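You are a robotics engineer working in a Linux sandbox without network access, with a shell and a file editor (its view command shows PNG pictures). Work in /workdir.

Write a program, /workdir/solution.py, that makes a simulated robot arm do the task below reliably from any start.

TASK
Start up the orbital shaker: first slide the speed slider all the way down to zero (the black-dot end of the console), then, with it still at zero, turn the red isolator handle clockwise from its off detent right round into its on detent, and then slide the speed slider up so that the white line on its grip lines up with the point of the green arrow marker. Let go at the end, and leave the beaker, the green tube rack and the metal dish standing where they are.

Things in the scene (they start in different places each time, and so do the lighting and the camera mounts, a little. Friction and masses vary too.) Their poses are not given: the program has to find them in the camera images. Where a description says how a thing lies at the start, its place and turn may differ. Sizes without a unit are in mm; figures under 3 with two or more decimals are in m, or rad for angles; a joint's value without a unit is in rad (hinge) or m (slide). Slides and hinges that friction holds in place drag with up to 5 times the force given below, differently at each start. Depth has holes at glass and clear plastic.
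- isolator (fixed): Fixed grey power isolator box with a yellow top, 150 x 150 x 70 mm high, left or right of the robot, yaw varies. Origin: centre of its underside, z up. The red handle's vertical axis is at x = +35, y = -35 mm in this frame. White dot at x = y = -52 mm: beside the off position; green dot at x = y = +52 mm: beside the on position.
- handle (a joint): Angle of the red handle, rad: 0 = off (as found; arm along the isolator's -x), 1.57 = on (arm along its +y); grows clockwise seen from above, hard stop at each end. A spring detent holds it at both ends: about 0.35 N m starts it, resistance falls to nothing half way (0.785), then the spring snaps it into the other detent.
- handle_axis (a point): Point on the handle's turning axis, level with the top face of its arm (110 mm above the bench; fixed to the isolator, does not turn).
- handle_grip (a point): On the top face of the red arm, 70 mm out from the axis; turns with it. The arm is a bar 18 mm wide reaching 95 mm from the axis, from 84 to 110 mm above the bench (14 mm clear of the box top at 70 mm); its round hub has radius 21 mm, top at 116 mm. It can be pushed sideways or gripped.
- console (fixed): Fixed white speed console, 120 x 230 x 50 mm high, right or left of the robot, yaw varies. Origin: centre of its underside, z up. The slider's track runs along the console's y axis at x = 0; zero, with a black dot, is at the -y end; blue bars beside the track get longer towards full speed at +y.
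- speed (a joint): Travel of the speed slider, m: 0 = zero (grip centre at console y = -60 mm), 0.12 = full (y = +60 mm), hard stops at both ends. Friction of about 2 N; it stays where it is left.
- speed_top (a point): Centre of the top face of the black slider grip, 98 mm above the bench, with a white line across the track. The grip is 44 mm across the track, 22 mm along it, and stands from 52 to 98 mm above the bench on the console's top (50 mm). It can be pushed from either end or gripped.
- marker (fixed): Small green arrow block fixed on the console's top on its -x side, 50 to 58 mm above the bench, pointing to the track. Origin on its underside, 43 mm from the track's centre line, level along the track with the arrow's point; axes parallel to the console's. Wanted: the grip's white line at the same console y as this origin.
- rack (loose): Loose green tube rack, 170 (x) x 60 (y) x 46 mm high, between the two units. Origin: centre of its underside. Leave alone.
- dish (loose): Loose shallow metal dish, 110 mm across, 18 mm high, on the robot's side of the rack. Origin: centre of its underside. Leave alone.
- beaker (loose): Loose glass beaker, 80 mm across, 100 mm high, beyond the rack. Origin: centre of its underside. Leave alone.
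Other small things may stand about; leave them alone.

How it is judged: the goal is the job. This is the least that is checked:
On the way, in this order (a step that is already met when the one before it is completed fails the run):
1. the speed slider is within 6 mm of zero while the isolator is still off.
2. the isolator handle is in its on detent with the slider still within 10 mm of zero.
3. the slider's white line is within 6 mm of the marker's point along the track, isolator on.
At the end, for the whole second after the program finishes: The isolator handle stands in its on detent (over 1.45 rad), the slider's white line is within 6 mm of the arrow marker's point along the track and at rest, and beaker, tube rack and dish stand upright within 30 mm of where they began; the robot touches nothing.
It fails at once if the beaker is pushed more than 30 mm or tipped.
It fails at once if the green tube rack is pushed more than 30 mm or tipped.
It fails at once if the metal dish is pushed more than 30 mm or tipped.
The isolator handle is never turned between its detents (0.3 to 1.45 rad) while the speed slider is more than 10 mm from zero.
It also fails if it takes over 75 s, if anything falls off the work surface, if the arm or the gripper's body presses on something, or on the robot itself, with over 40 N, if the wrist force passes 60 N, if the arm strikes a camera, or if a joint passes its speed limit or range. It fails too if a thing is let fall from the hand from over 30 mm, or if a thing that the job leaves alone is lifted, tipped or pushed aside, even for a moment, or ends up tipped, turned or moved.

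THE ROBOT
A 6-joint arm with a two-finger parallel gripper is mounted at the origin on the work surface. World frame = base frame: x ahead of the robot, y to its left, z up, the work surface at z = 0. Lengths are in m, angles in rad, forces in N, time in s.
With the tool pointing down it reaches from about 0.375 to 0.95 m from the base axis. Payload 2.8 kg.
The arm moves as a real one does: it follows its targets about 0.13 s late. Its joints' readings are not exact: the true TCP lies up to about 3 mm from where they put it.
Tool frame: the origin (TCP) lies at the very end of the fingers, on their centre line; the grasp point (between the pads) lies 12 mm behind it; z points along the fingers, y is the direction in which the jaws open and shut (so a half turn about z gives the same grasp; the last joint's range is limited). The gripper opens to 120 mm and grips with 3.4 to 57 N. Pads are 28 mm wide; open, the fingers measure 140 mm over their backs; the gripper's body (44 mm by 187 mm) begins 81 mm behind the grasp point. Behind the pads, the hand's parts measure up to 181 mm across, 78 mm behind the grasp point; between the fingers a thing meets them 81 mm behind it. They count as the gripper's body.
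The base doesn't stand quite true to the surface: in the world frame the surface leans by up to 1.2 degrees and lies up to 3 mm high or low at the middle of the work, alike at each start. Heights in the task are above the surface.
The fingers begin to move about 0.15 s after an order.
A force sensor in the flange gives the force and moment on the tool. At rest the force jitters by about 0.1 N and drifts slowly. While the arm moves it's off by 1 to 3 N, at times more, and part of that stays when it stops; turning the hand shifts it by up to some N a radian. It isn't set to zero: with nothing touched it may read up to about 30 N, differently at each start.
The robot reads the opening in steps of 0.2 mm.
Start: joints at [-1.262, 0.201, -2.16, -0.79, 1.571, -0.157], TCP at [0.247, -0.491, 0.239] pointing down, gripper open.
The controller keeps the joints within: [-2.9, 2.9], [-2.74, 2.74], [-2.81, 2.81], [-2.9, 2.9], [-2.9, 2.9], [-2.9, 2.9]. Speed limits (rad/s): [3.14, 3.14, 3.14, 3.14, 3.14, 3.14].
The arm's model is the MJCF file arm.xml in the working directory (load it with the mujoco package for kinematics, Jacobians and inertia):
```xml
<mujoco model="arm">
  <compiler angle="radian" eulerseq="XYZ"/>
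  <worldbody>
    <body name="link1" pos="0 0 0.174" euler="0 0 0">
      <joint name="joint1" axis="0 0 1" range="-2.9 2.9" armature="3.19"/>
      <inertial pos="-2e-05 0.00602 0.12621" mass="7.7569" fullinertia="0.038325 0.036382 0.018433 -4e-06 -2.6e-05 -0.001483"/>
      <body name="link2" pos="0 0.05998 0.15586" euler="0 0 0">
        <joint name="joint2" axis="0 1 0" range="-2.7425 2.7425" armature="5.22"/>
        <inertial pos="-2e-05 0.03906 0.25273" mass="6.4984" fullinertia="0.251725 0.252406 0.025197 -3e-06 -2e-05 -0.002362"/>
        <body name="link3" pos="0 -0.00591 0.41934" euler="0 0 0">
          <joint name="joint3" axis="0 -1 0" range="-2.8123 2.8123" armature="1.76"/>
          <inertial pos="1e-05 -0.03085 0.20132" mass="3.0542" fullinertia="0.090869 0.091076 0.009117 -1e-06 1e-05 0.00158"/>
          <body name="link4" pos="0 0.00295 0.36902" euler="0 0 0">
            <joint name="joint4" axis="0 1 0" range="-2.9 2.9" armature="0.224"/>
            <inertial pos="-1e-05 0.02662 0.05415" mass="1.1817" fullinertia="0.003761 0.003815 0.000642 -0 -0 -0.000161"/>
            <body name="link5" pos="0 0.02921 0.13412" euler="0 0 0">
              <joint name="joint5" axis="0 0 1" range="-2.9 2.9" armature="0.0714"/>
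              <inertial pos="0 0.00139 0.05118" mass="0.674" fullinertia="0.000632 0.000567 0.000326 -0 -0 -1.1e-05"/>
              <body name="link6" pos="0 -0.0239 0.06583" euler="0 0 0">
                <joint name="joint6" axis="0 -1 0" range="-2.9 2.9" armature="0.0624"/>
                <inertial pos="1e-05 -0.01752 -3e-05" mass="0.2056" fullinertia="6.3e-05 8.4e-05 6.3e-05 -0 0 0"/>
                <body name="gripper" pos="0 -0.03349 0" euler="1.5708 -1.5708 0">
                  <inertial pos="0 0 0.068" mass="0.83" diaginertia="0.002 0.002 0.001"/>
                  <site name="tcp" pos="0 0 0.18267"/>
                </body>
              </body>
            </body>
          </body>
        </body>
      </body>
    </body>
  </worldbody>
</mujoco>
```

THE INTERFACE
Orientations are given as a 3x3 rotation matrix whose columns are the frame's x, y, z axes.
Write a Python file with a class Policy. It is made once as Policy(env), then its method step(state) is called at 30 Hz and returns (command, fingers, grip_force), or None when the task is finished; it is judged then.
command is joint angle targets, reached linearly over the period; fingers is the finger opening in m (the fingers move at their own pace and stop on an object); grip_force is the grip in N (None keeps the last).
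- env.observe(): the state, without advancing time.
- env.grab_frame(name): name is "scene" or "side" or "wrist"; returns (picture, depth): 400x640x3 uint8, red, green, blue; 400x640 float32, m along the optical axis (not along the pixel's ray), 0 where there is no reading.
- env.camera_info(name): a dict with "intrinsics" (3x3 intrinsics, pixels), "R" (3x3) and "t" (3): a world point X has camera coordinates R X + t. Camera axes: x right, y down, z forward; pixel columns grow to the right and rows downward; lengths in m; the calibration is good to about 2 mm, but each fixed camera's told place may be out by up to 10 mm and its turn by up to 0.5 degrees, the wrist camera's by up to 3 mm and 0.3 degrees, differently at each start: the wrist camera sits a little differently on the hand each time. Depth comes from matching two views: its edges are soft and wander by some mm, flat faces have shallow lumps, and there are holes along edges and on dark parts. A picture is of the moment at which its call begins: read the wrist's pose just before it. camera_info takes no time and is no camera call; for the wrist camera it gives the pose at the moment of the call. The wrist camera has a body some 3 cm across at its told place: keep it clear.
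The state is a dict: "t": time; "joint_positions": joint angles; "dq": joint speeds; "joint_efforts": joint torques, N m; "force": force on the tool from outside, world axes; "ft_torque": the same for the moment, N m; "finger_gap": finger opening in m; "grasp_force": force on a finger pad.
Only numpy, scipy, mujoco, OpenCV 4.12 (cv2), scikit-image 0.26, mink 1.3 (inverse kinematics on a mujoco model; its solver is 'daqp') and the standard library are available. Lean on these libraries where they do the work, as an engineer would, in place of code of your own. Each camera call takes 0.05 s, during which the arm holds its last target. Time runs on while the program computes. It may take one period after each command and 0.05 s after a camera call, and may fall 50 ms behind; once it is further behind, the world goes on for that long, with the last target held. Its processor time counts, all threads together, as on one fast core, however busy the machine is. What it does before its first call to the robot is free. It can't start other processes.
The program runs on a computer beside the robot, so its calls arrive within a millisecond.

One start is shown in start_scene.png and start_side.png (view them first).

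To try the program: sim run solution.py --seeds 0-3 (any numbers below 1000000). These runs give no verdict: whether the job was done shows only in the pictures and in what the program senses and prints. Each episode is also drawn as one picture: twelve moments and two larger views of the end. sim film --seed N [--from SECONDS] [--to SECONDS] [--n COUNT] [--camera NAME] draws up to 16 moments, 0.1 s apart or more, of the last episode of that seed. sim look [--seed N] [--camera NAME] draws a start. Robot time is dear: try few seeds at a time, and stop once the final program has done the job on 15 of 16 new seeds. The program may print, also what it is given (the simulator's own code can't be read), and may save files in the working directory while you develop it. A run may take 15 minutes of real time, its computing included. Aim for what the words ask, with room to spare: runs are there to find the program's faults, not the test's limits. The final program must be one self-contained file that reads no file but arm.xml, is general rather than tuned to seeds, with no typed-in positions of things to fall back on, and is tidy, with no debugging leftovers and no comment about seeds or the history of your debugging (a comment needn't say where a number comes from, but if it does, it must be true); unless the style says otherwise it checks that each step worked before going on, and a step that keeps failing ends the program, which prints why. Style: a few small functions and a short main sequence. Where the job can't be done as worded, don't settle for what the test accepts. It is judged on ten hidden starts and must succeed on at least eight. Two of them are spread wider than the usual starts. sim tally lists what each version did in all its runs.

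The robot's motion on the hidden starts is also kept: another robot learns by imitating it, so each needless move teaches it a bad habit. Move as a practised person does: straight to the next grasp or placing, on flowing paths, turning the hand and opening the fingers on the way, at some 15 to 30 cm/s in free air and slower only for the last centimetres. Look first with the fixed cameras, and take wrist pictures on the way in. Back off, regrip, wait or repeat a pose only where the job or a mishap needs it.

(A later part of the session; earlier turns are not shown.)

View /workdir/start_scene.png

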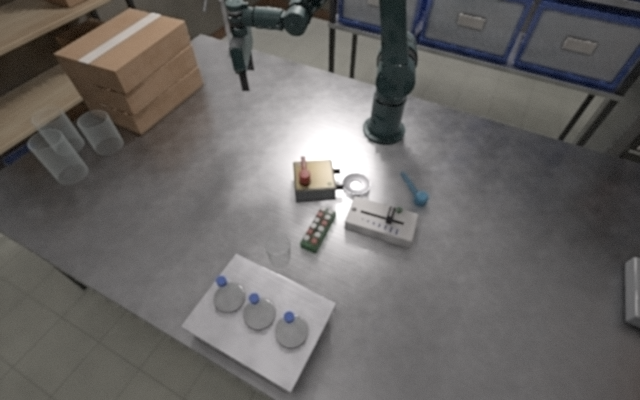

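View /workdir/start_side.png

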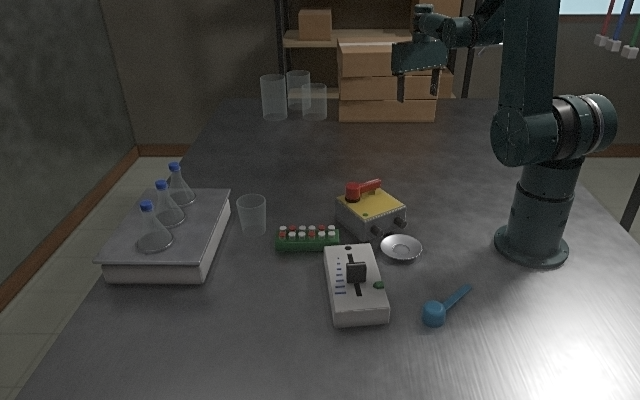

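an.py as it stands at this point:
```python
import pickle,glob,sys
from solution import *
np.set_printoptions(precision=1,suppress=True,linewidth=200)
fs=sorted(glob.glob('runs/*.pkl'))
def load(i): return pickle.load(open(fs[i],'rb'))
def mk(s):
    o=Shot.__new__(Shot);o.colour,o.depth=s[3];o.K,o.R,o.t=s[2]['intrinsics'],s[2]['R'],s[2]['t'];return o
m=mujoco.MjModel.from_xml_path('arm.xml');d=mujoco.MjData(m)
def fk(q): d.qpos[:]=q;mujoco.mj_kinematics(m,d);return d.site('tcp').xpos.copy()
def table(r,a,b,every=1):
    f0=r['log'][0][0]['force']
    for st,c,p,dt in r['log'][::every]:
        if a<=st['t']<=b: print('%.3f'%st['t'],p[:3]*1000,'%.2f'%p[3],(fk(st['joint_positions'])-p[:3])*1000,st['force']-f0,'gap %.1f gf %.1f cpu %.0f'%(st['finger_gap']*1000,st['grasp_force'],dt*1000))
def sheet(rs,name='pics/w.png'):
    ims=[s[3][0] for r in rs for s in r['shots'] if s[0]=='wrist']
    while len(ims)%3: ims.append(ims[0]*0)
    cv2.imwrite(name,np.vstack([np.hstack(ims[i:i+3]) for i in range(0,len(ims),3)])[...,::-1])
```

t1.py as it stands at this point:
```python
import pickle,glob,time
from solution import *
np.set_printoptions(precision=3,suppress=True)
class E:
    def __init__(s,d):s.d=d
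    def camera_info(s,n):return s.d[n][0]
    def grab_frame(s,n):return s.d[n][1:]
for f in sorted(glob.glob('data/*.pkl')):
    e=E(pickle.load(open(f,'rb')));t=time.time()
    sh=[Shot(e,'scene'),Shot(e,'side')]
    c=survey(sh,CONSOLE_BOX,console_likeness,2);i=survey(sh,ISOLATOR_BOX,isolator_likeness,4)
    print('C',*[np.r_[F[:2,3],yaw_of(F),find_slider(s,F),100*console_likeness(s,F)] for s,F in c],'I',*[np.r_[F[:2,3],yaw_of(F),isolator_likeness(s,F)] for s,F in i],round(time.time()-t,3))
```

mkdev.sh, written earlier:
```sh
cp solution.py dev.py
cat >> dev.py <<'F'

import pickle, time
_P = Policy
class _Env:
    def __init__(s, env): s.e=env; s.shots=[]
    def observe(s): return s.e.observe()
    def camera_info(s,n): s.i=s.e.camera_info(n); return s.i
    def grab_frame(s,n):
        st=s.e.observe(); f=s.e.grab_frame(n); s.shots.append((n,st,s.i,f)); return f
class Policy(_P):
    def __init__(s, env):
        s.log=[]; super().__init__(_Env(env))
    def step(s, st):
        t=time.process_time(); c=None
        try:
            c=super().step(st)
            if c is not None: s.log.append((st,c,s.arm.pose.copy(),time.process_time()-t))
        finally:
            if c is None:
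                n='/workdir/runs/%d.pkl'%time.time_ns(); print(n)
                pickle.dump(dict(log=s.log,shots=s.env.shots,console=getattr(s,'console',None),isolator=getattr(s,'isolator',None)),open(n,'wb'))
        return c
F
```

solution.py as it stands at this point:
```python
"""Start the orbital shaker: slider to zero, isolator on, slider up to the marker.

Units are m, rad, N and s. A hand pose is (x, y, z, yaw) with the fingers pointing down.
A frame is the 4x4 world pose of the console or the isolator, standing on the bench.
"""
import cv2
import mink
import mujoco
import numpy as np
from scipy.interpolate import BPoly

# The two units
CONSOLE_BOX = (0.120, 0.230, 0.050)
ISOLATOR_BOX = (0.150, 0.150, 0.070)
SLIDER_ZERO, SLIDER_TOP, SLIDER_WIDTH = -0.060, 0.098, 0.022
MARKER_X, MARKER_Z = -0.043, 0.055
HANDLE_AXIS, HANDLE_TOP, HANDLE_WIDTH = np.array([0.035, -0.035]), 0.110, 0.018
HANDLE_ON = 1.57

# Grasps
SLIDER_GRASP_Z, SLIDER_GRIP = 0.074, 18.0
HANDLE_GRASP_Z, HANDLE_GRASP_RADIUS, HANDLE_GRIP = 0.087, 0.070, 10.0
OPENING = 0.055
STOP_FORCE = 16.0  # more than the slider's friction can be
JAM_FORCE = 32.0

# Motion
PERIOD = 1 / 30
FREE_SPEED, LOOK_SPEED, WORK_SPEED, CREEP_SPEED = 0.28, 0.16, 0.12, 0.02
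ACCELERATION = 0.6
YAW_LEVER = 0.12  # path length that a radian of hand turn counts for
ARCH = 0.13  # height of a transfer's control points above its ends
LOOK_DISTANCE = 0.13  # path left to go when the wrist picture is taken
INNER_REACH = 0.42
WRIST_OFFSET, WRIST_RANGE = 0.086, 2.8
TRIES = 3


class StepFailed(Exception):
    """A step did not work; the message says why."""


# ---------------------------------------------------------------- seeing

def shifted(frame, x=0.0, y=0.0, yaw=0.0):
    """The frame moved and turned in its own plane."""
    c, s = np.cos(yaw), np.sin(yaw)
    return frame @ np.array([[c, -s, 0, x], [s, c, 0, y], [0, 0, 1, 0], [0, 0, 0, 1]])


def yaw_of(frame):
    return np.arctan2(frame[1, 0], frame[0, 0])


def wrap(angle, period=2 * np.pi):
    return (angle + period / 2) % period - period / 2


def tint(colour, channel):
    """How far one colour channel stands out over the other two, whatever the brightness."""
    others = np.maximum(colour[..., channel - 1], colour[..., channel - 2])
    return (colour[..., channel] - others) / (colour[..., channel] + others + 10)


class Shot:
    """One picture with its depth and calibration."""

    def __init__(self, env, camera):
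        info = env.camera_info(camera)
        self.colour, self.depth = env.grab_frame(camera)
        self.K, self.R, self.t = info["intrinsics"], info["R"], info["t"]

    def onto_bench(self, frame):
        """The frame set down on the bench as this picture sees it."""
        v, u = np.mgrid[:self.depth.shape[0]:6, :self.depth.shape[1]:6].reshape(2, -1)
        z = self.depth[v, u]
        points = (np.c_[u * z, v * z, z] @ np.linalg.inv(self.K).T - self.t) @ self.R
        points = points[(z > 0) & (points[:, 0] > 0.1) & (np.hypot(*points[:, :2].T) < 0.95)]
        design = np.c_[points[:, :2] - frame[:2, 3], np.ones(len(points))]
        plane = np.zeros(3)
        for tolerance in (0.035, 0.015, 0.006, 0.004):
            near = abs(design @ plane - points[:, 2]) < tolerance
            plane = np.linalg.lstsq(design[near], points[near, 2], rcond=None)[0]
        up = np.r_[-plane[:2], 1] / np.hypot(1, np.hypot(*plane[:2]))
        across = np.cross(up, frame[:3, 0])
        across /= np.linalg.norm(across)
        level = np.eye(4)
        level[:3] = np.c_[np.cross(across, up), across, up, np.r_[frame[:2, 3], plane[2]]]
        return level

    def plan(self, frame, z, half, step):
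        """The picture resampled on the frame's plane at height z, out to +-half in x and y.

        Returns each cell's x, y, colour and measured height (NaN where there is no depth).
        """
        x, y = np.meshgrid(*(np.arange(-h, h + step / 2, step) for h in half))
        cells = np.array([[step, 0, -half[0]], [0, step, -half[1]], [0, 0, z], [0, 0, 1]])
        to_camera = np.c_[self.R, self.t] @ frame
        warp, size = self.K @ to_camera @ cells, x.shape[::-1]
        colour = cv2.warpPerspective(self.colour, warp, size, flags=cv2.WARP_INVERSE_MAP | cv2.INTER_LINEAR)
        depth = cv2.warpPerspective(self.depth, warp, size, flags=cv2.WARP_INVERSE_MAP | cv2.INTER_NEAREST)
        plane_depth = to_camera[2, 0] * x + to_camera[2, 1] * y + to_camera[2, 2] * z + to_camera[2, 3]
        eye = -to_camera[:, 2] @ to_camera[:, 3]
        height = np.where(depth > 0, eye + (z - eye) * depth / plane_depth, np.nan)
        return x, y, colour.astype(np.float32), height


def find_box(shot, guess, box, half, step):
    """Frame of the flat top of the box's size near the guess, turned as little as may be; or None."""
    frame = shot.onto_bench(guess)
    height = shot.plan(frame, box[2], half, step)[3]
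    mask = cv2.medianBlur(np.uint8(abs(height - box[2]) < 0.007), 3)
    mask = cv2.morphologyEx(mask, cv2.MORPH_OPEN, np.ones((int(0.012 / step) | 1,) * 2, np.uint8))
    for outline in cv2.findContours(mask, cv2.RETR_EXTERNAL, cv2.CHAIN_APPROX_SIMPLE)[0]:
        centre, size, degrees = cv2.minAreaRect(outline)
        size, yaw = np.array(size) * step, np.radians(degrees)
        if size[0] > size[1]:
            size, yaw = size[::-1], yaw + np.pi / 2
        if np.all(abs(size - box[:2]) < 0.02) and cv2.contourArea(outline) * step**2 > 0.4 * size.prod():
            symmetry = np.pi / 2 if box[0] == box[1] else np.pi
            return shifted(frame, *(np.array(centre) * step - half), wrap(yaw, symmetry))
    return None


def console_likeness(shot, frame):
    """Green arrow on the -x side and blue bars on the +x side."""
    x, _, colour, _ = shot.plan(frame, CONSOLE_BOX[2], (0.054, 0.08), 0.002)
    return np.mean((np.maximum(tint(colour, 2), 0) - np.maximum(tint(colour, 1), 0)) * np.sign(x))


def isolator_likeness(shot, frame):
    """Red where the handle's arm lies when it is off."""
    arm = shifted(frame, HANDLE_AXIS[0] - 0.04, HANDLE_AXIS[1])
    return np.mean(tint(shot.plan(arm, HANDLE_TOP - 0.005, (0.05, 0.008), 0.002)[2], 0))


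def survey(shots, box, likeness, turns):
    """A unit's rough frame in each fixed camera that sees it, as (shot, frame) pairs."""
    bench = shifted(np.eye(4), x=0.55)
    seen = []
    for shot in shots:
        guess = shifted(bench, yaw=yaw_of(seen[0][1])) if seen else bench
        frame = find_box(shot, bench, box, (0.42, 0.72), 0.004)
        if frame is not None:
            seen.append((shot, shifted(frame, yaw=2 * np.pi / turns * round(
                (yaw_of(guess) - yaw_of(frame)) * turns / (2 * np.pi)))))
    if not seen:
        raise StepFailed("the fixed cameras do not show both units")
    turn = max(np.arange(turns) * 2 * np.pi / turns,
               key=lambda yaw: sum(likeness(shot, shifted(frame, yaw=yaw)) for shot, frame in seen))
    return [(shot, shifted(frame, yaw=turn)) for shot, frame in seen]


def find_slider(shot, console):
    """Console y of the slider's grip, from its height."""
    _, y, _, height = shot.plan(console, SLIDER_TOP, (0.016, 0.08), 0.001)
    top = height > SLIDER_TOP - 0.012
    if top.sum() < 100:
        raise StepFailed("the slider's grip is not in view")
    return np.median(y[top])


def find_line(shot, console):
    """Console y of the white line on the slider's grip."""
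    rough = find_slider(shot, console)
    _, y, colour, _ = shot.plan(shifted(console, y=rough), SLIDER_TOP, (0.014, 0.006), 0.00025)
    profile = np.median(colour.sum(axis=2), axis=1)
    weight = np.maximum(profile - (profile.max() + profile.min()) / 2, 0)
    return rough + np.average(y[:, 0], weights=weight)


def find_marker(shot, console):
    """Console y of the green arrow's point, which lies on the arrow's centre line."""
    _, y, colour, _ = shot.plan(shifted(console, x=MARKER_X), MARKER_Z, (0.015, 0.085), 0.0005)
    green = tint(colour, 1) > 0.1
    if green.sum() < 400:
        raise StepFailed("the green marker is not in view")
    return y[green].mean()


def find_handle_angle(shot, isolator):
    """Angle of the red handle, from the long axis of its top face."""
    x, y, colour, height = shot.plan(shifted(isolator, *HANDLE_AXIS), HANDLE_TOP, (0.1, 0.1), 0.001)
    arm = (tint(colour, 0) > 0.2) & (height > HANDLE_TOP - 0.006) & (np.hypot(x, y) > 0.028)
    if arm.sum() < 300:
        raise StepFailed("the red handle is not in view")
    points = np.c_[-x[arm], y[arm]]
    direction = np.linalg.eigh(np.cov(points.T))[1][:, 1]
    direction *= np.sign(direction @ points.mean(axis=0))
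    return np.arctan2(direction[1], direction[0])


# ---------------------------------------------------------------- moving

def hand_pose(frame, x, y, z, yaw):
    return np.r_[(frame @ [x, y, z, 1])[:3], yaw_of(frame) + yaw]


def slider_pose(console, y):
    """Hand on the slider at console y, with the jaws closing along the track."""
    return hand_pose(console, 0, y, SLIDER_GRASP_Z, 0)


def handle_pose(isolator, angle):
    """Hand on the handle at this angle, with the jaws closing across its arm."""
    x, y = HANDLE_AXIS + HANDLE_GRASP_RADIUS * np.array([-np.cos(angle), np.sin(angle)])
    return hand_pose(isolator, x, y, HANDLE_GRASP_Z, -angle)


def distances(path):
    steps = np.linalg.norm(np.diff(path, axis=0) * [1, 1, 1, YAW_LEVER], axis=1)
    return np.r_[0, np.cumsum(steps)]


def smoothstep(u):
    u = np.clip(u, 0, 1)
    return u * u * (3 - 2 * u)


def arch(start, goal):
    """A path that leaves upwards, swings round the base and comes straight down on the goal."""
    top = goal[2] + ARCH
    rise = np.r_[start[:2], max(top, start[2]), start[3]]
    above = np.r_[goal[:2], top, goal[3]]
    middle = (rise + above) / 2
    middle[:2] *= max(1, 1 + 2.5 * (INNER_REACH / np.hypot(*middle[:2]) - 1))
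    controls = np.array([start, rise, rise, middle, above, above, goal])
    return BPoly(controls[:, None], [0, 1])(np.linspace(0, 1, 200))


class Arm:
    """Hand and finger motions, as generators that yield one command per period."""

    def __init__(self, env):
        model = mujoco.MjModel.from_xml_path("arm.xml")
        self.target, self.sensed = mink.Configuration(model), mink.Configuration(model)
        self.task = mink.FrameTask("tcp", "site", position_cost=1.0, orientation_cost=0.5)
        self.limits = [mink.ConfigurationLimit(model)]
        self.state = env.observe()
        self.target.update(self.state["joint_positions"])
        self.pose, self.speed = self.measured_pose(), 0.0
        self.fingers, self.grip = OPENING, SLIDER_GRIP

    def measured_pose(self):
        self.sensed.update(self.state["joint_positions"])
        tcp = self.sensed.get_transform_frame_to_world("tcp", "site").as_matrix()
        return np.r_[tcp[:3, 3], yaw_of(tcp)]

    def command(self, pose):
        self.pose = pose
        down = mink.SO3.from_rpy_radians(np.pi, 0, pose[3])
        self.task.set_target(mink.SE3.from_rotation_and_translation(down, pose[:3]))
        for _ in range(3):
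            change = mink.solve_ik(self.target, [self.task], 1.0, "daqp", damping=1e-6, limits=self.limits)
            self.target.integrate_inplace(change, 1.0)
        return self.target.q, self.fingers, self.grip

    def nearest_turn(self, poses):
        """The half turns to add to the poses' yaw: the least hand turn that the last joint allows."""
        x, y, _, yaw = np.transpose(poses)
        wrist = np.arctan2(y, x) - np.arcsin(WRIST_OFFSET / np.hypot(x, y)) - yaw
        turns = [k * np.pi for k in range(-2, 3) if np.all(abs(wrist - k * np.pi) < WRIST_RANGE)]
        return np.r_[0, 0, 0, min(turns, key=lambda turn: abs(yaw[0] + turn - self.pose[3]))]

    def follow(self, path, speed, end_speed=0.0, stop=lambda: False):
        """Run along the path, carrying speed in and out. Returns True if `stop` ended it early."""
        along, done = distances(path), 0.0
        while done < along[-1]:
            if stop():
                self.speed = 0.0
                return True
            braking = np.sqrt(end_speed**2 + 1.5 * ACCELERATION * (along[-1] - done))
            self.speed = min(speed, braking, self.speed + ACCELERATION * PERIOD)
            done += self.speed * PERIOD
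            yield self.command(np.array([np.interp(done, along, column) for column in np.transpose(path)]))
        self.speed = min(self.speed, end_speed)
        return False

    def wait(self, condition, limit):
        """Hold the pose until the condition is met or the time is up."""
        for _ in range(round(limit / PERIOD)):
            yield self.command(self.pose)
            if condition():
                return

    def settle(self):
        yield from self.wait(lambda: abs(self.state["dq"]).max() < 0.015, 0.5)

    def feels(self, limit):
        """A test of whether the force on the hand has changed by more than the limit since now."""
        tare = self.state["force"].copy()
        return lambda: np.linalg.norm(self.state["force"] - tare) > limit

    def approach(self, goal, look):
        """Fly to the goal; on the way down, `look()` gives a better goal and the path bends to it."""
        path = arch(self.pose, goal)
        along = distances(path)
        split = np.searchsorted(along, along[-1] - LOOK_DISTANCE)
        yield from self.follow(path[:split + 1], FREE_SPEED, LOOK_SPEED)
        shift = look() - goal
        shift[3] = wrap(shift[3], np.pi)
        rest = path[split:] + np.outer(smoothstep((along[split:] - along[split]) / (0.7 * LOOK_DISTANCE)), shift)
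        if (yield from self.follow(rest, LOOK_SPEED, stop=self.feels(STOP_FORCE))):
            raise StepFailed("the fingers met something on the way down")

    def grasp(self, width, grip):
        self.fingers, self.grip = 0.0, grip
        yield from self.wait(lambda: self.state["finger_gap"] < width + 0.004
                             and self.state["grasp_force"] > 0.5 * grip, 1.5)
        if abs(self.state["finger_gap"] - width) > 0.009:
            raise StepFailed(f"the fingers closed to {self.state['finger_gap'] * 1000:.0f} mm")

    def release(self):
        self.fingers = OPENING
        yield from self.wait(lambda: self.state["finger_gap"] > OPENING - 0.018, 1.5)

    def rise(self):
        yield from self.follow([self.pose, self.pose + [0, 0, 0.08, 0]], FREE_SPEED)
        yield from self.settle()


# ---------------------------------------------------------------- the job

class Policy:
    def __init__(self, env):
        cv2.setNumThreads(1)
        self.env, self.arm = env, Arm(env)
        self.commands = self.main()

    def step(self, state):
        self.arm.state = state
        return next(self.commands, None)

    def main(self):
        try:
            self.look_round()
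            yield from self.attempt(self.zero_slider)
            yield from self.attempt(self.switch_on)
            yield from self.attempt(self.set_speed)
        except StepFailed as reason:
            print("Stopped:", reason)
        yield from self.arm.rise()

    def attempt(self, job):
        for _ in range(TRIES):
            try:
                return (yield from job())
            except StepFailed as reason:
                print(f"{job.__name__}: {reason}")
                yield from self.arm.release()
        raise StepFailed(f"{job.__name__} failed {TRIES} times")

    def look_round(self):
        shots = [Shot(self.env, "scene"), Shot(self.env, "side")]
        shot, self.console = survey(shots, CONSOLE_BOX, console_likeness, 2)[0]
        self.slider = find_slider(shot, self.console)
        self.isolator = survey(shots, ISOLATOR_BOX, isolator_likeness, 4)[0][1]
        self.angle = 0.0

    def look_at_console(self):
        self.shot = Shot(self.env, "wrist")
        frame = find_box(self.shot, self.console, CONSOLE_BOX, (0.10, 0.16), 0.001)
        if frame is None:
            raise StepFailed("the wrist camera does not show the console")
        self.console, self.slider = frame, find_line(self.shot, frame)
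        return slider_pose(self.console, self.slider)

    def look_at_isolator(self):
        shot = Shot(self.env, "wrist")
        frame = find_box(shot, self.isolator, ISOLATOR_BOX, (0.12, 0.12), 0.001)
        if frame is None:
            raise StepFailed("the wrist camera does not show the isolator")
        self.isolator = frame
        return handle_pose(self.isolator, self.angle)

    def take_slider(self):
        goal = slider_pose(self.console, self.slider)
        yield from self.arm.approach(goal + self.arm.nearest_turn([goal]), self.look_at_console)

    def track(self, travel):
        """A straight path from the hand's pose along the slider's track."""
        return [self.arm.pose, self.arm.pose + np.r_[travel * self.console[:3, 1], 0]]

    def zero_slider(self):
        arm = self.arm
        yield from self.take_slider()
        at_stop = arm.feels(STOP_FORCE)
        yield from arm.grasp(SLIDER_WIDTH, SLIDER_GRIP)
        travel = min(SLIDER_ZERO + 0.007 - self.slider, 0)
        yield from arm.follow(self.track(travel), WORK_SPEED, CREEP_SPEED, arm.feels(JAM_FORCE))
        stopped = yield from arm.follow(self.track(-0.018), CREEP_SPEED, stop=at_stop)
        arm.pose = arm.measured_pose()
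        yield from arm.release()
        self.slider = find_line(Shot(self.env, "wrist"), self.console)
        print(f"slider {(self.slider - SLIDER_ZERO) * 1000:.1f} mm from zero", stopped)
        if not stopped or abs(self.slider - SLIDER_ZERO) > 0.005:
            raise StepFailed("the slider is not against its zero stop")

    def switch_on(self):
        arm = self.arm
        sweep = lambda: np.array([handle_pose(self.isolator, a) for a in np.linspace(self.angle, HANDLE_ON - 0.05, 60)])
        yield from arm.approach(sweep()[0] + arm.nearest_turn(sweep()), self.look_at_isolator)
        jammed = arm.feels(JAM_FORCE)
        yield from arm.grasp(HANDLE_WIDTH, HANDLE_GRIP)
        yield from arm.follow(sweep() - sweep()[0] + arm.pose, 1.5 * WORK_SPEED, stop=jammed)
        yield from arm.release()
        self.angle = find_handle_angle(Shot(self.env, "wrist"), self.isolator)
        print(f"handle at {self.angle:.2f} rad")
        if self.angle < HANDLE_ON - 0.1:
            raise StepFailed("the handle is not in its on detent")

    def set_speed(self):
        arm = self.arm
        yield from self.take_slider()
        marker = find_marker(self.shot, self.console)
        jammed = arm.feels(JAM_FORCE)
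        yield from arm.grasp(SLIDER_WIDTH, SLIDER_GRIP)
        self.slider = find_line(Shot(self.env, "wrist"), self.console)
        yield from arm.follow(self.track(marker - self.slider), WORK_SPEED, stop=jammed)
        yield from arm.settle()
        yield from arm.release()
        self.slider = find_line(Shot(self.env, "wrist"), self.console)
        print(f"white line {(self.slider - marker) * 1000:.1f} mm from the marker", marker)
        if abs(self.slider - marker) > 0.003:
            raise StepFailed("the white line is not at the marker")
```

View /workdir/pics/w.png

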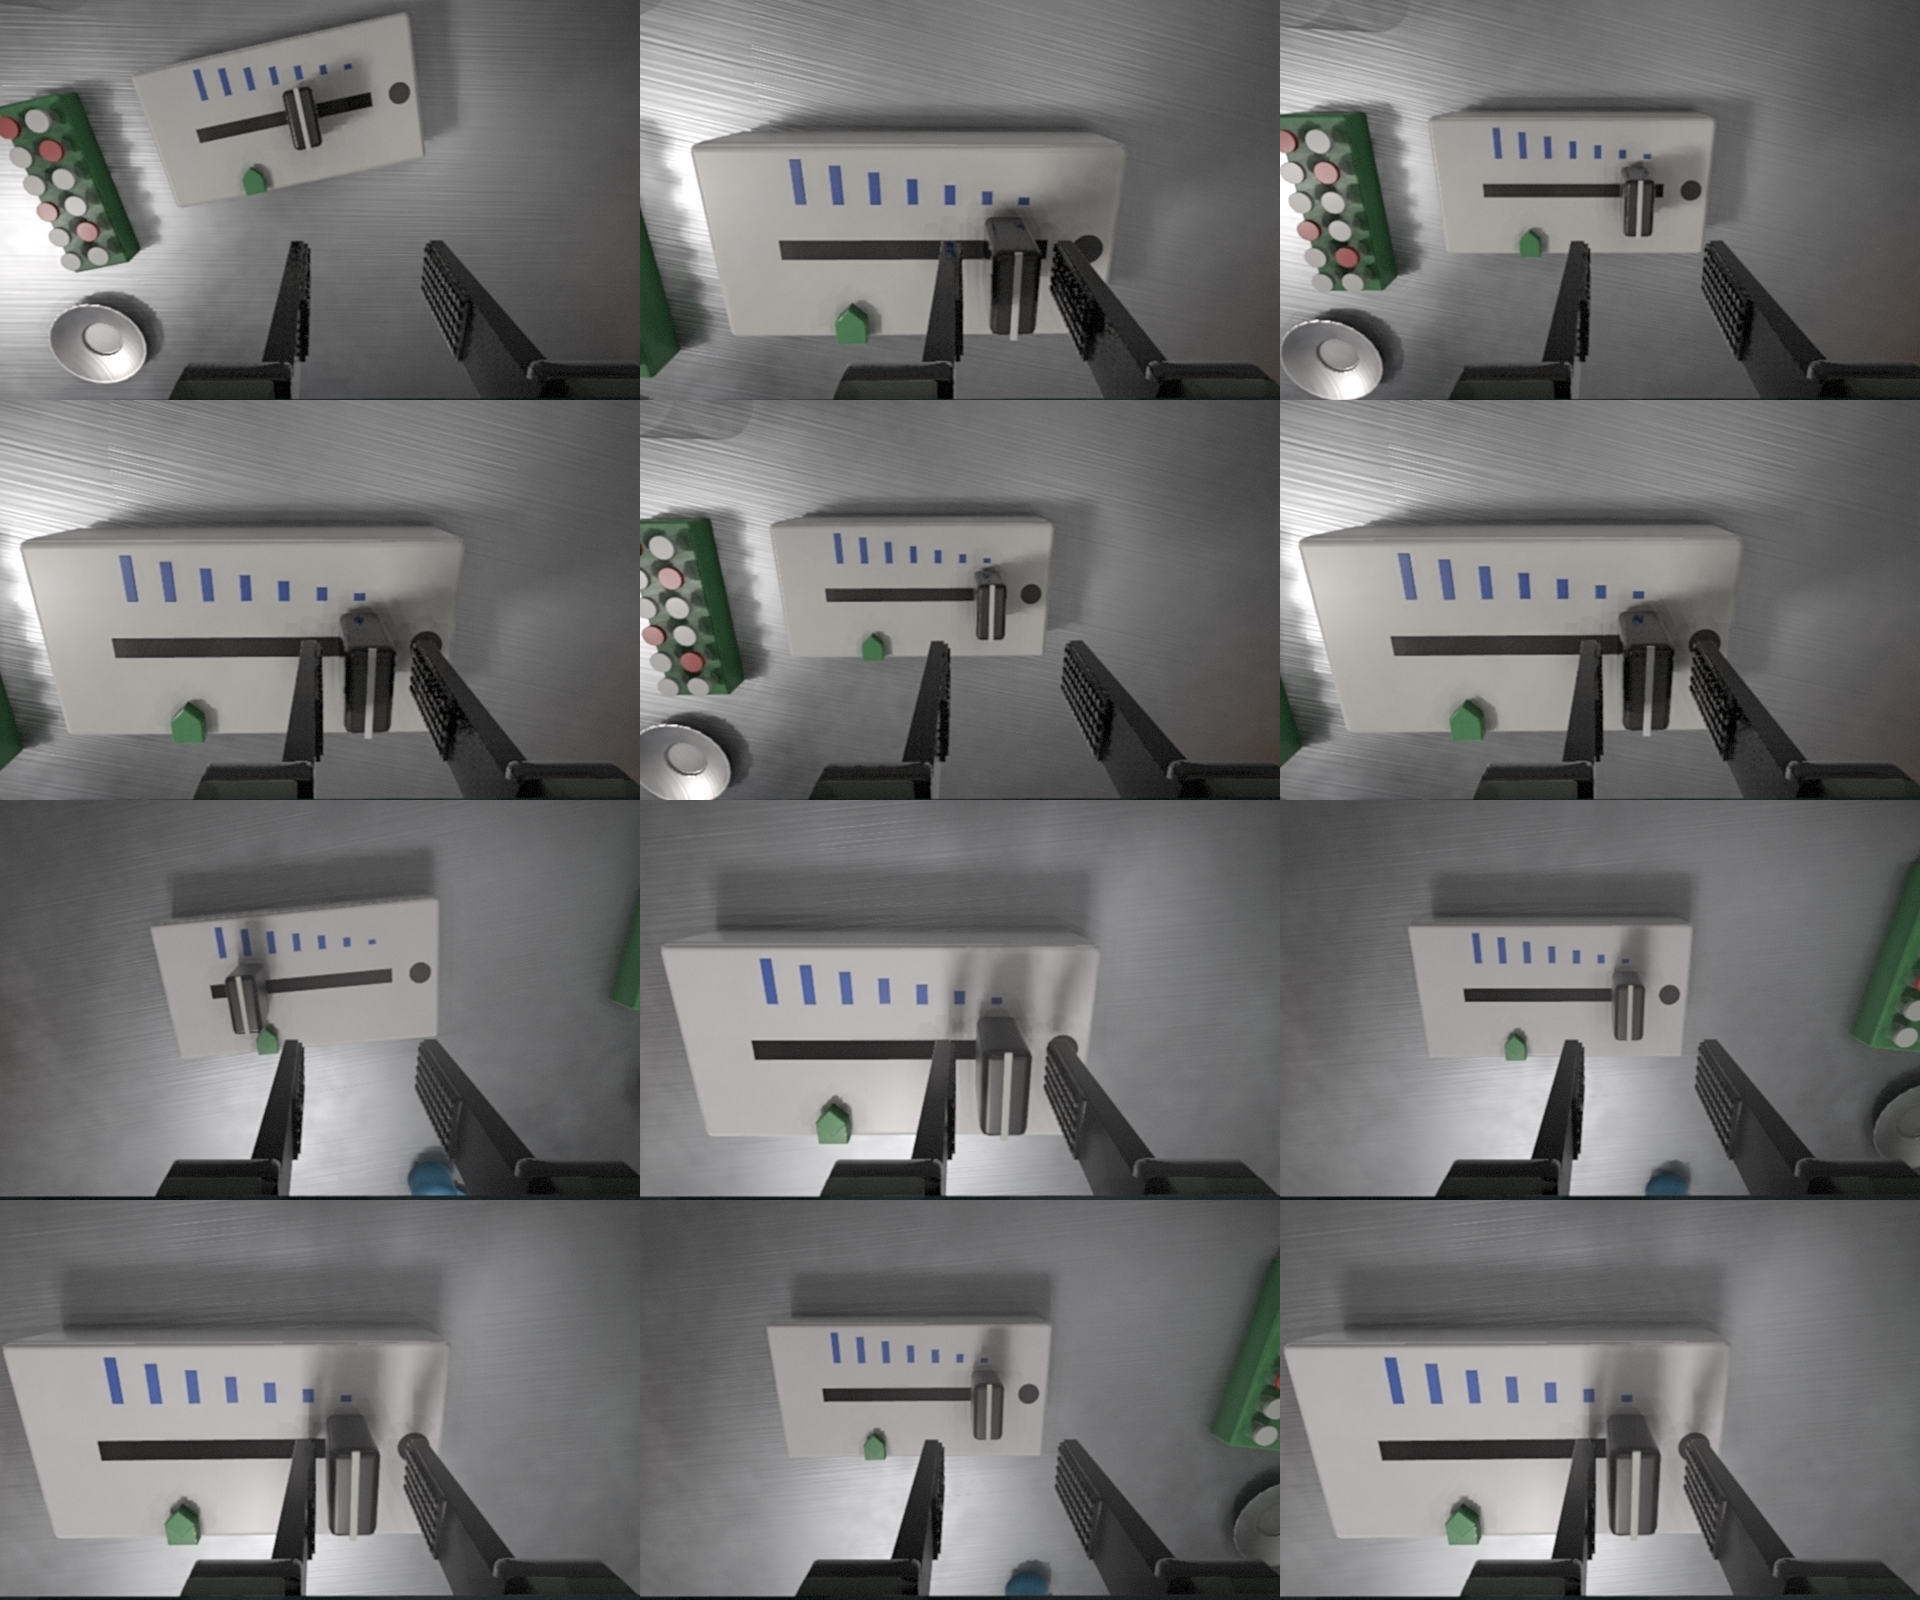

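```bash
cd /workdir; cat > t2.py <<'E'
from an import *
rows=[]
for i in (0,1):
    r=load(i);sh=[mk(s) for s in r['shots'] if s[0]=='wrist'];F=r['console']
    for s in sh[:3]:
        G=find_box(s,F,CONSOLE_BOX,(.1,.16),.001)
        if G is None: G=s.onto_bench(F);print('none')
        print(G[:3,3]*1000,np.degrees(yaw_of(G)),G[:3,2]*1000,find_slider(s,G)*1000,find_line(s,G)*1000)
        col=[]
        for z in (.05,.098):
            x,y,c,h=s.plan(G,z,(.08,.14),.0005)
            hc=cv2.applyColorMap(np.uint8(np.clip(np.nan_to_num((h-z)*8000+128),0,255)),cv2.COLORMAP_JET)[...,::-1].copy();c=np.uint8(c)
            for im in (c,hc):
                cv2.rectangle(im,(40,50),(280,510),(255,0,255));cv2.line(im,(0,160),(320,160),(255,0,0));cv2.line(im,(160,0),(160,560),(255,0,0))
                col.append(im.transpose(1,0,2))
            print(np.nanmedian(h[abs(h-z)<.01]))
        rows.append(np.vstack(col))
cv2.imwrite('pics/p.png',np.hstack([rows[i] for i in (0,1,3,4)])[...,::-1])
E
python t2.py
```

View /workdir/pics/p.png

```text
[ 619.4 -188.4    0.8] 13.27255324094004 [-18.2 -15.9 999.7] -16.999999999999947 -17.026447990543677
0.050087245266969144
0.09783701047249516
[ 620.5 -188.7    0.8] 13.273358184040852 [-16.9 -15.8 999.7] -47.99999999999997 -49.46968325791852
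0.050060540090977046
0.09772508118397304
[ 620.3 -188.2    0.6] 13.27317026883262 [-17.2 -15.9 999.7] -47.99999999999997 -49.495803357314124
0.05009020376353654
0.09767855282458371
[572.6 358.7   4.8] -5.213115810944422 [-15.8 -11.8 999.8] 38.00000000000011 39.771696252465595
0.050106288004558075
0.09772767884686409
[572.6 358.7   5. ] -5.213140718125247 [-15.8 -11.8 999.8] -52.99999999999998 -53.72097242380258
0.05008033474879606
0.09775804769543561
[572.1 359.2   4.9] -5.213056788603737 [-15.7 -11.8 999.8] -58.999999999999986 -59.902504105090294
0.050050084418496926
0.0976914076914086
```

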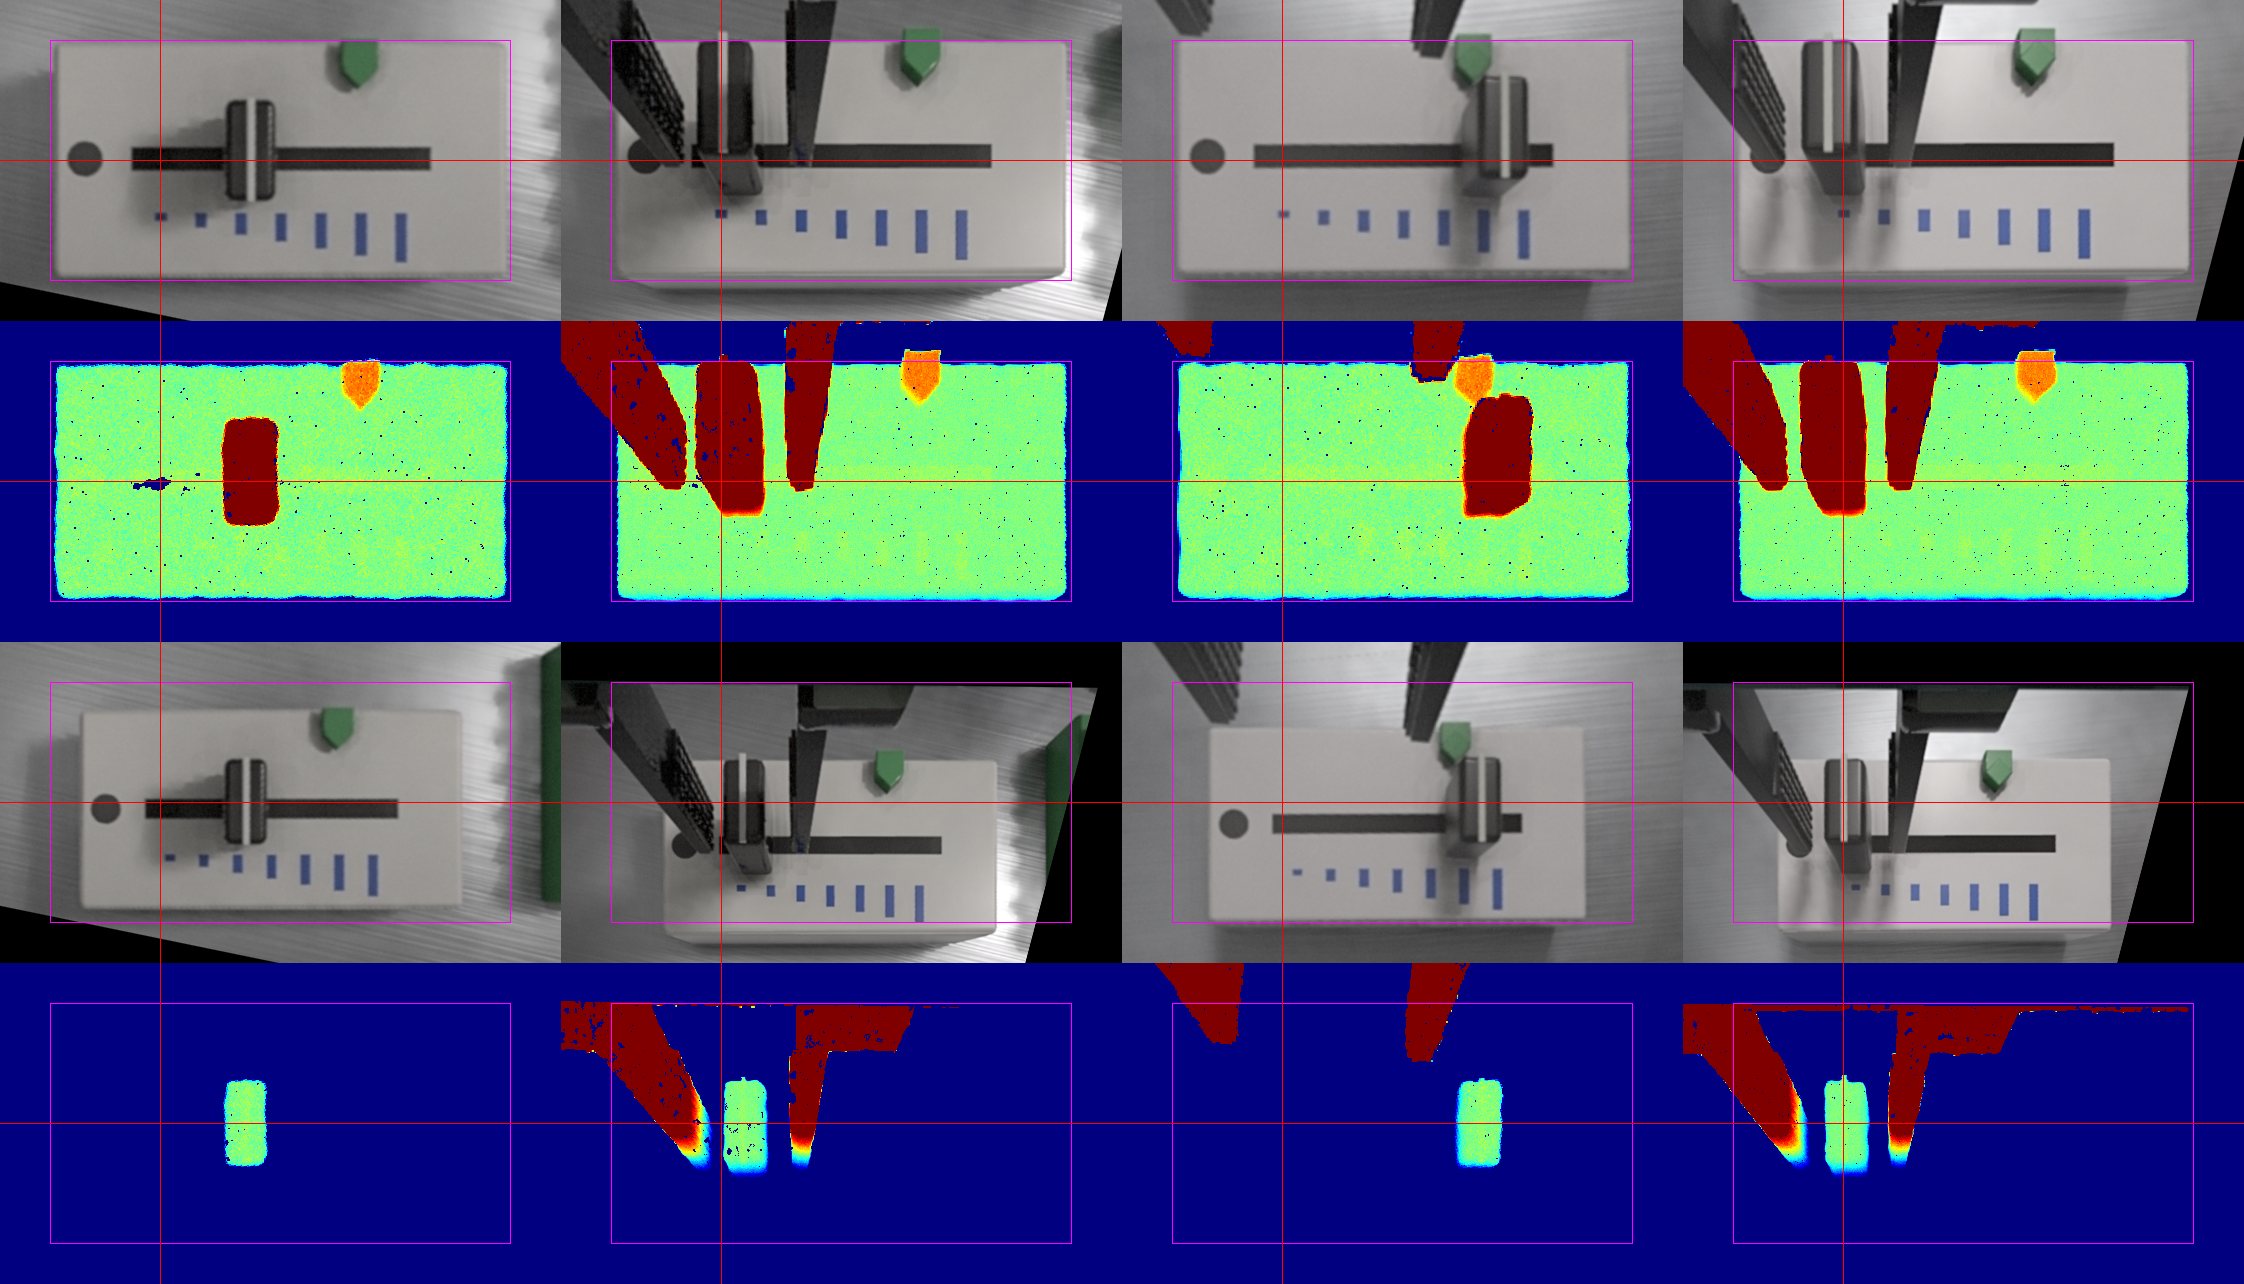

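```bash
cd /workdir; python - <<'E'
s=open('solution.py').read()
a=s.index('def find_slider');b=s.index('def find_line')
s=s[:a]+'''def find_slider(shot, console):
    """Console y of the slider's grip: the stretch of track best covered at the height of its top."""
    _, y, _, height = shot.plan(console, SLIDER_TOP, (0.016, 0.08), 0.001)
    level = (abs(height - SLIDER_TOP) < 0.008).mean(axis=1)
    cover = uniform_filter1d(level, round(SLIDER_WIDTH / 0.001), mode="constant")
    if cover.max() < 0.2:
        raise StepFailed("the slider's grip is not in view")
    return y[cover > 0.9 * cover.max(), 0].mean()


'''+s[b:]
a=s.index('def find_marker');b=s.index('def find_handle_angle')
s=s[:a]+'''def find_marker(shot, console):
    """Console y of the green arrow's point, which is midway across it; None if it is partly hidden."""
    _, y, colour, _ = shot.plan(shifted(console, x=MARKER_X), MARKER_TOP, (0.012, 0.085), 0.0005)
    across = y[(tint(colour, 1) > 0.1).sum(axis=1) > 8, 0]
    if len(across) == 0 or abs(np.ptp(across) - MARKER_WIDTH) > 0.003:
        return None
    return across.mean()


'''+s[b:]
s=s.replace('MARKER_X, MARKER_Z = -0.043, 0.055','MARKER_X, MARKER_TOP, MARKER_WIDTH = -0.043, 0.058, 0.018')
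s=s.replace('import BPoly\n','import BPoly\nfrom scipy.ndimage import uniform_filter1d\n')
s=s.replace('0.074, 18.0','0.074, 10.0').replace('STOP_FORCE = 16.0','STOP_FORCE = 15.0').replace('OPENING = 0.055','OPENING = 0.052')
s=s.replace('''    def feels(self, limit):
        """A test of whether the force on the hand has changed by more than the limit since now."""
        tare = self.state["force"].copy()
        return lambda: np.linalg.norm(self.state["force"] - tare) > limit
''','''    def feels(self, limit, axes=np.eye(3)):
        """A test of whether the force along the axes has changed by more than the limit since now."""
        tare = self.state["force"].copy()
        return lambda: np.linalg.norm(axes @ (self.state["force"] - tare)) > limit
''')
s=s.replace("self.angle = 0.0\n","self.angle, self.marker = 0.0, None\n")
a=s.index('    def look_at_console');b=s.index('    def look_at_isolator')
s=s[:a]+'''    def read_console(self, shot):
        self.slider = find_line(shot, self.console)
        marker = find_marker(shot, self.console)
        if marker is not None:
            self.marker = marker
        print(self.slider, marker)

    def look_at_console(self):
        shot = Shot(self.env, "wrist")
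        frame = find_box(shot, self.console, CONSOLE_BOX, (0.10, 0.16), 0.001)
        if frame is None:
            raise StepFailed("the wrist camera does not show the console")
        self.console = frame
        self.read_console(shot)
        return slider_pose(self.console, self.slider)

'''+s[b:]
s=s.replace('''        at_stop = arm.feels(STOP_FORCE)
        yield from arm.grasp(SLIDER_WIDTH, SLIDER_GRIP)
        travel = min(SLIDER_ZERO + 0.007 - self.slider, 0)
        yield from arm.follow(self.track(travel), WORK_SPEED, CREEP_SPEED, arm.feels(JAM_FORCE))
        stopped = yield from arm.follow(self.track(-0.018), CREEP_SPEED, stop=at_stop)
        arm.pose = arm.measured_pose()
        yield from arm.release()
        self.slider = find_line(Shot(self.env, "wrist"), self.console)
''','''        at_stop, jammed = arm.feels(STOP_FORCE, self.console[:3, 1]), arm.feels(JAM_FORCE)
        yield from arm.grasp(SLIDER_WIDTH, SLIDER_GRIP)
        self.read_console(Shot(self.env, "wrist"))
        travel = min(SLIDER_ZERO + 0.003 - self.slider, 0)
        yield from arm.follow(self.track(travel), WORK_SPEED, CREEP_SPEED, jammed)
        stopped = yield from arm.follow(self.track(-0.012), CREEP_SPEED, stop=at_stop)
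        arm.pose = arm.measured_pose()
        yield from arm.release()
        self.read_console(Shot(self.env, "wrist"))
''')
s=s.replace('''        marker = find_marker(self.shot, self.console)
        jammed''','''        jammed''').replace('''        self.slider = find_line(Shot(self.env, "wrist"), self.console)
        yield from arm.follow(self.track(marker''','''        self.read_console(Shot(self.env, "wrist"))
        marker = self.marker
        yield from arm.follow(self.track(marker''')
open('solution.py','w').write(s)
E
python - <<'E'
from an import *
for i in (0,1):
    r=load(i);F=r['console']
    for s in [mk(s) for s in r['shots'] if s[0]=='wrist']:
        _, y, colour, _ = s.plan(shifted(F, x=MARKER_X), MARKER_TOP, (0.012, 0.085), 0.0005)
        t=tint(colour,1);a=y[(t > 0.1).sum(axis=1) > 8, 0]
        print('%.1f %.1f'%(find_slider(s,F)*1e3,find_line(s,F)*1e3),find_marker(s,F),np.ptp(a),np.median(t[t>.1]))
E
python t1.py | cut -c1-80; bash mkdev.sh; sim run dev.py --seeds 0-1
```

```text
-16.5 -17.0 0.0372500000000001 0.017500000000000016 0.16923077
-48.0 -50.0 0.0365000000000001 0.018000000000000016 0.1764706
-48.0 -49.5 0.0372500000000001 0.017500000000000016 0.18367347
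-59.0 -60.5 0.0362500000000001 0.018500000000000016 0.1764706
-59.0 -60.0 0.0367500000000001 0.017500000000000016 0.18367347
-59.0 -60.5 0.0362500000000001 0.018500000000000016 0.17535545
38.5 39.3 None 0.014500000000000013 0.12037037
-58.0 -60.0 0.0320000000000001 0.016000000000000014 0.116981134
-58.0 -59.9 0.033000000000000106 0.015000000000000013 0.12033195
-59.0 -60.2 0.0320000000000001 0.017000000000000015 0.12547529
-58.5 -60.0 0.033000000000000106 0.015000000000000013 0.12068965
-59.0 -60.1 0.0320000000000001 0.017000000000000015 0.1262136
C [ 0.579  0.36  -0.1    0.037  0.02 ] [ 0.571  0.356 -0.097  0.041  0.939] I [ 
C [ 0.612 -0.182  0.218 -0.018  0.142] [ 0.617 -0.178  0.23  -0.016  0.536] I [ 
C [ 0.588 -0.217 -0.464  0.029  0.084] [ 0.602 -0.215 -0.464  0.03   0.414] I [ 
C [ 0.45   0.239 -0.349  0.028  0.004] [ 0.445  0.248 -0.338  0.025  0.79 ] I [ 
C [ 0.451  0.242 -0.464  0.055  0.069] [ 0.448  0.252 -0.474  0.054  0.649] I [ 
C [ 0.577 -0.305 -0.313  0.04   0.045] [ 0.586 -0.292 -0.355  0.039  0.402] I [ 
C [ 0.579 -0.201 -0.165  0.054  0.052] [ 0.567 -0.187 -0.146  0.051  0.313] I [0
C [ 0.547 -0.244 -0.142 -0.006  0.021] [ 0.535 -0.238 -0.108 -0.003  0.34 ] I [ 
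C [0.593 0.19  0.322 0.014 0.107] [0.602 0.189 0.322 0.016 0.747] I [ 0.47  -0.2
C [0.595 0.214 0.412 0.04  0.119] [0.6   0.217 0.426 0.046 0.483] I [ 0.492 -0.2
C [ 0.493 -0.318  0.338  0.037  0.019] [ 0.489 -0.322  0.343  0.036  0.356] I [ 
C [ 0.451  0.319 -0.37   0.003  0.001] [ 0.443  0.33  -0.363 -0.002  0.497] I [ 
C [ 0.505 -0.279 -0.387 -0.004  0.059] [ 0.512 -0.268 -0.389  0.002  0.476] I [ 
C [ 0.587  0.306 -0.513  0.014  0.119] [ 0.577  0.309 -0.507  0.017  0.772] I [ 
seed 0: ran (20.73 s)
  peaks (forces smoothed over 0.04 s; joint_speed as a share of its limit): {'wrist_N': 25.42, 'joint_speed': 0.45}
  printed:
    -0.017182518906340837 0.0367500000000001
    -0.018434774143302118 0.0367500000000001
    -0.06063811605723368 0.03575000000000011
    slider -0.6 mm from zero False
    zero_slider: the slider is not against its zero stop
    -0.06017987539843522 0.0365000000000001
    -0.060615947611710304 0.03575000000000011
    -0.06065009960159361 0.03575000000000011
    slider -0.7 mm from zero True
    handle at 1.44 rad
    switch_on: the handle is not in its on detent
    handle at 1.38 rad
    switch_on: the handle is not in its on detent
    handle at 1.36 rad
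    switch_on: the handle is not in its on detent
    Stopped: switch_on failed 3 times
    /workdir/runs/1799214528627738648.pkl
seed 1: ran (14.98 s)
  peaks (forces smoothed over 0.04 s; joint_speed as a share of its limit): {'wrist_N': 19.06, 'joint_speed': 0.22}
  printed:
    0.039770015854142006 None
    0.040313750806972345 None
    -0.05835154414232962 0.0325000000000001
    slider 1.6 mm from zero False
    zero_slider: the slider is not against its zero stop
    -0.058156890894175535 None
    -0.05776806872037913 0.0325000000000001
    -0.05963582543978347 0.0325000000000001
    slider 0.4 mm from zero False
    zero_slider: the slider is not against its zero stop
    -0.05943433415032678 0.0332500000000001
    -0.05910262478485369 0.032750000000000105
    -0.0596691729323308 0.0325000000000001
    slider 0.3 mm from zero False
    zero_slider: the slider is not against its zero stop
    Stopped: zero_slider failed 3 times
    /workdir/runs/1799214521375927607.pkl
seed 0 drawn, picture: /workdir/pics/film_18_0.png
seed 1 drawn, picture: /workdir/pics/film_18_1.png
2 run
```

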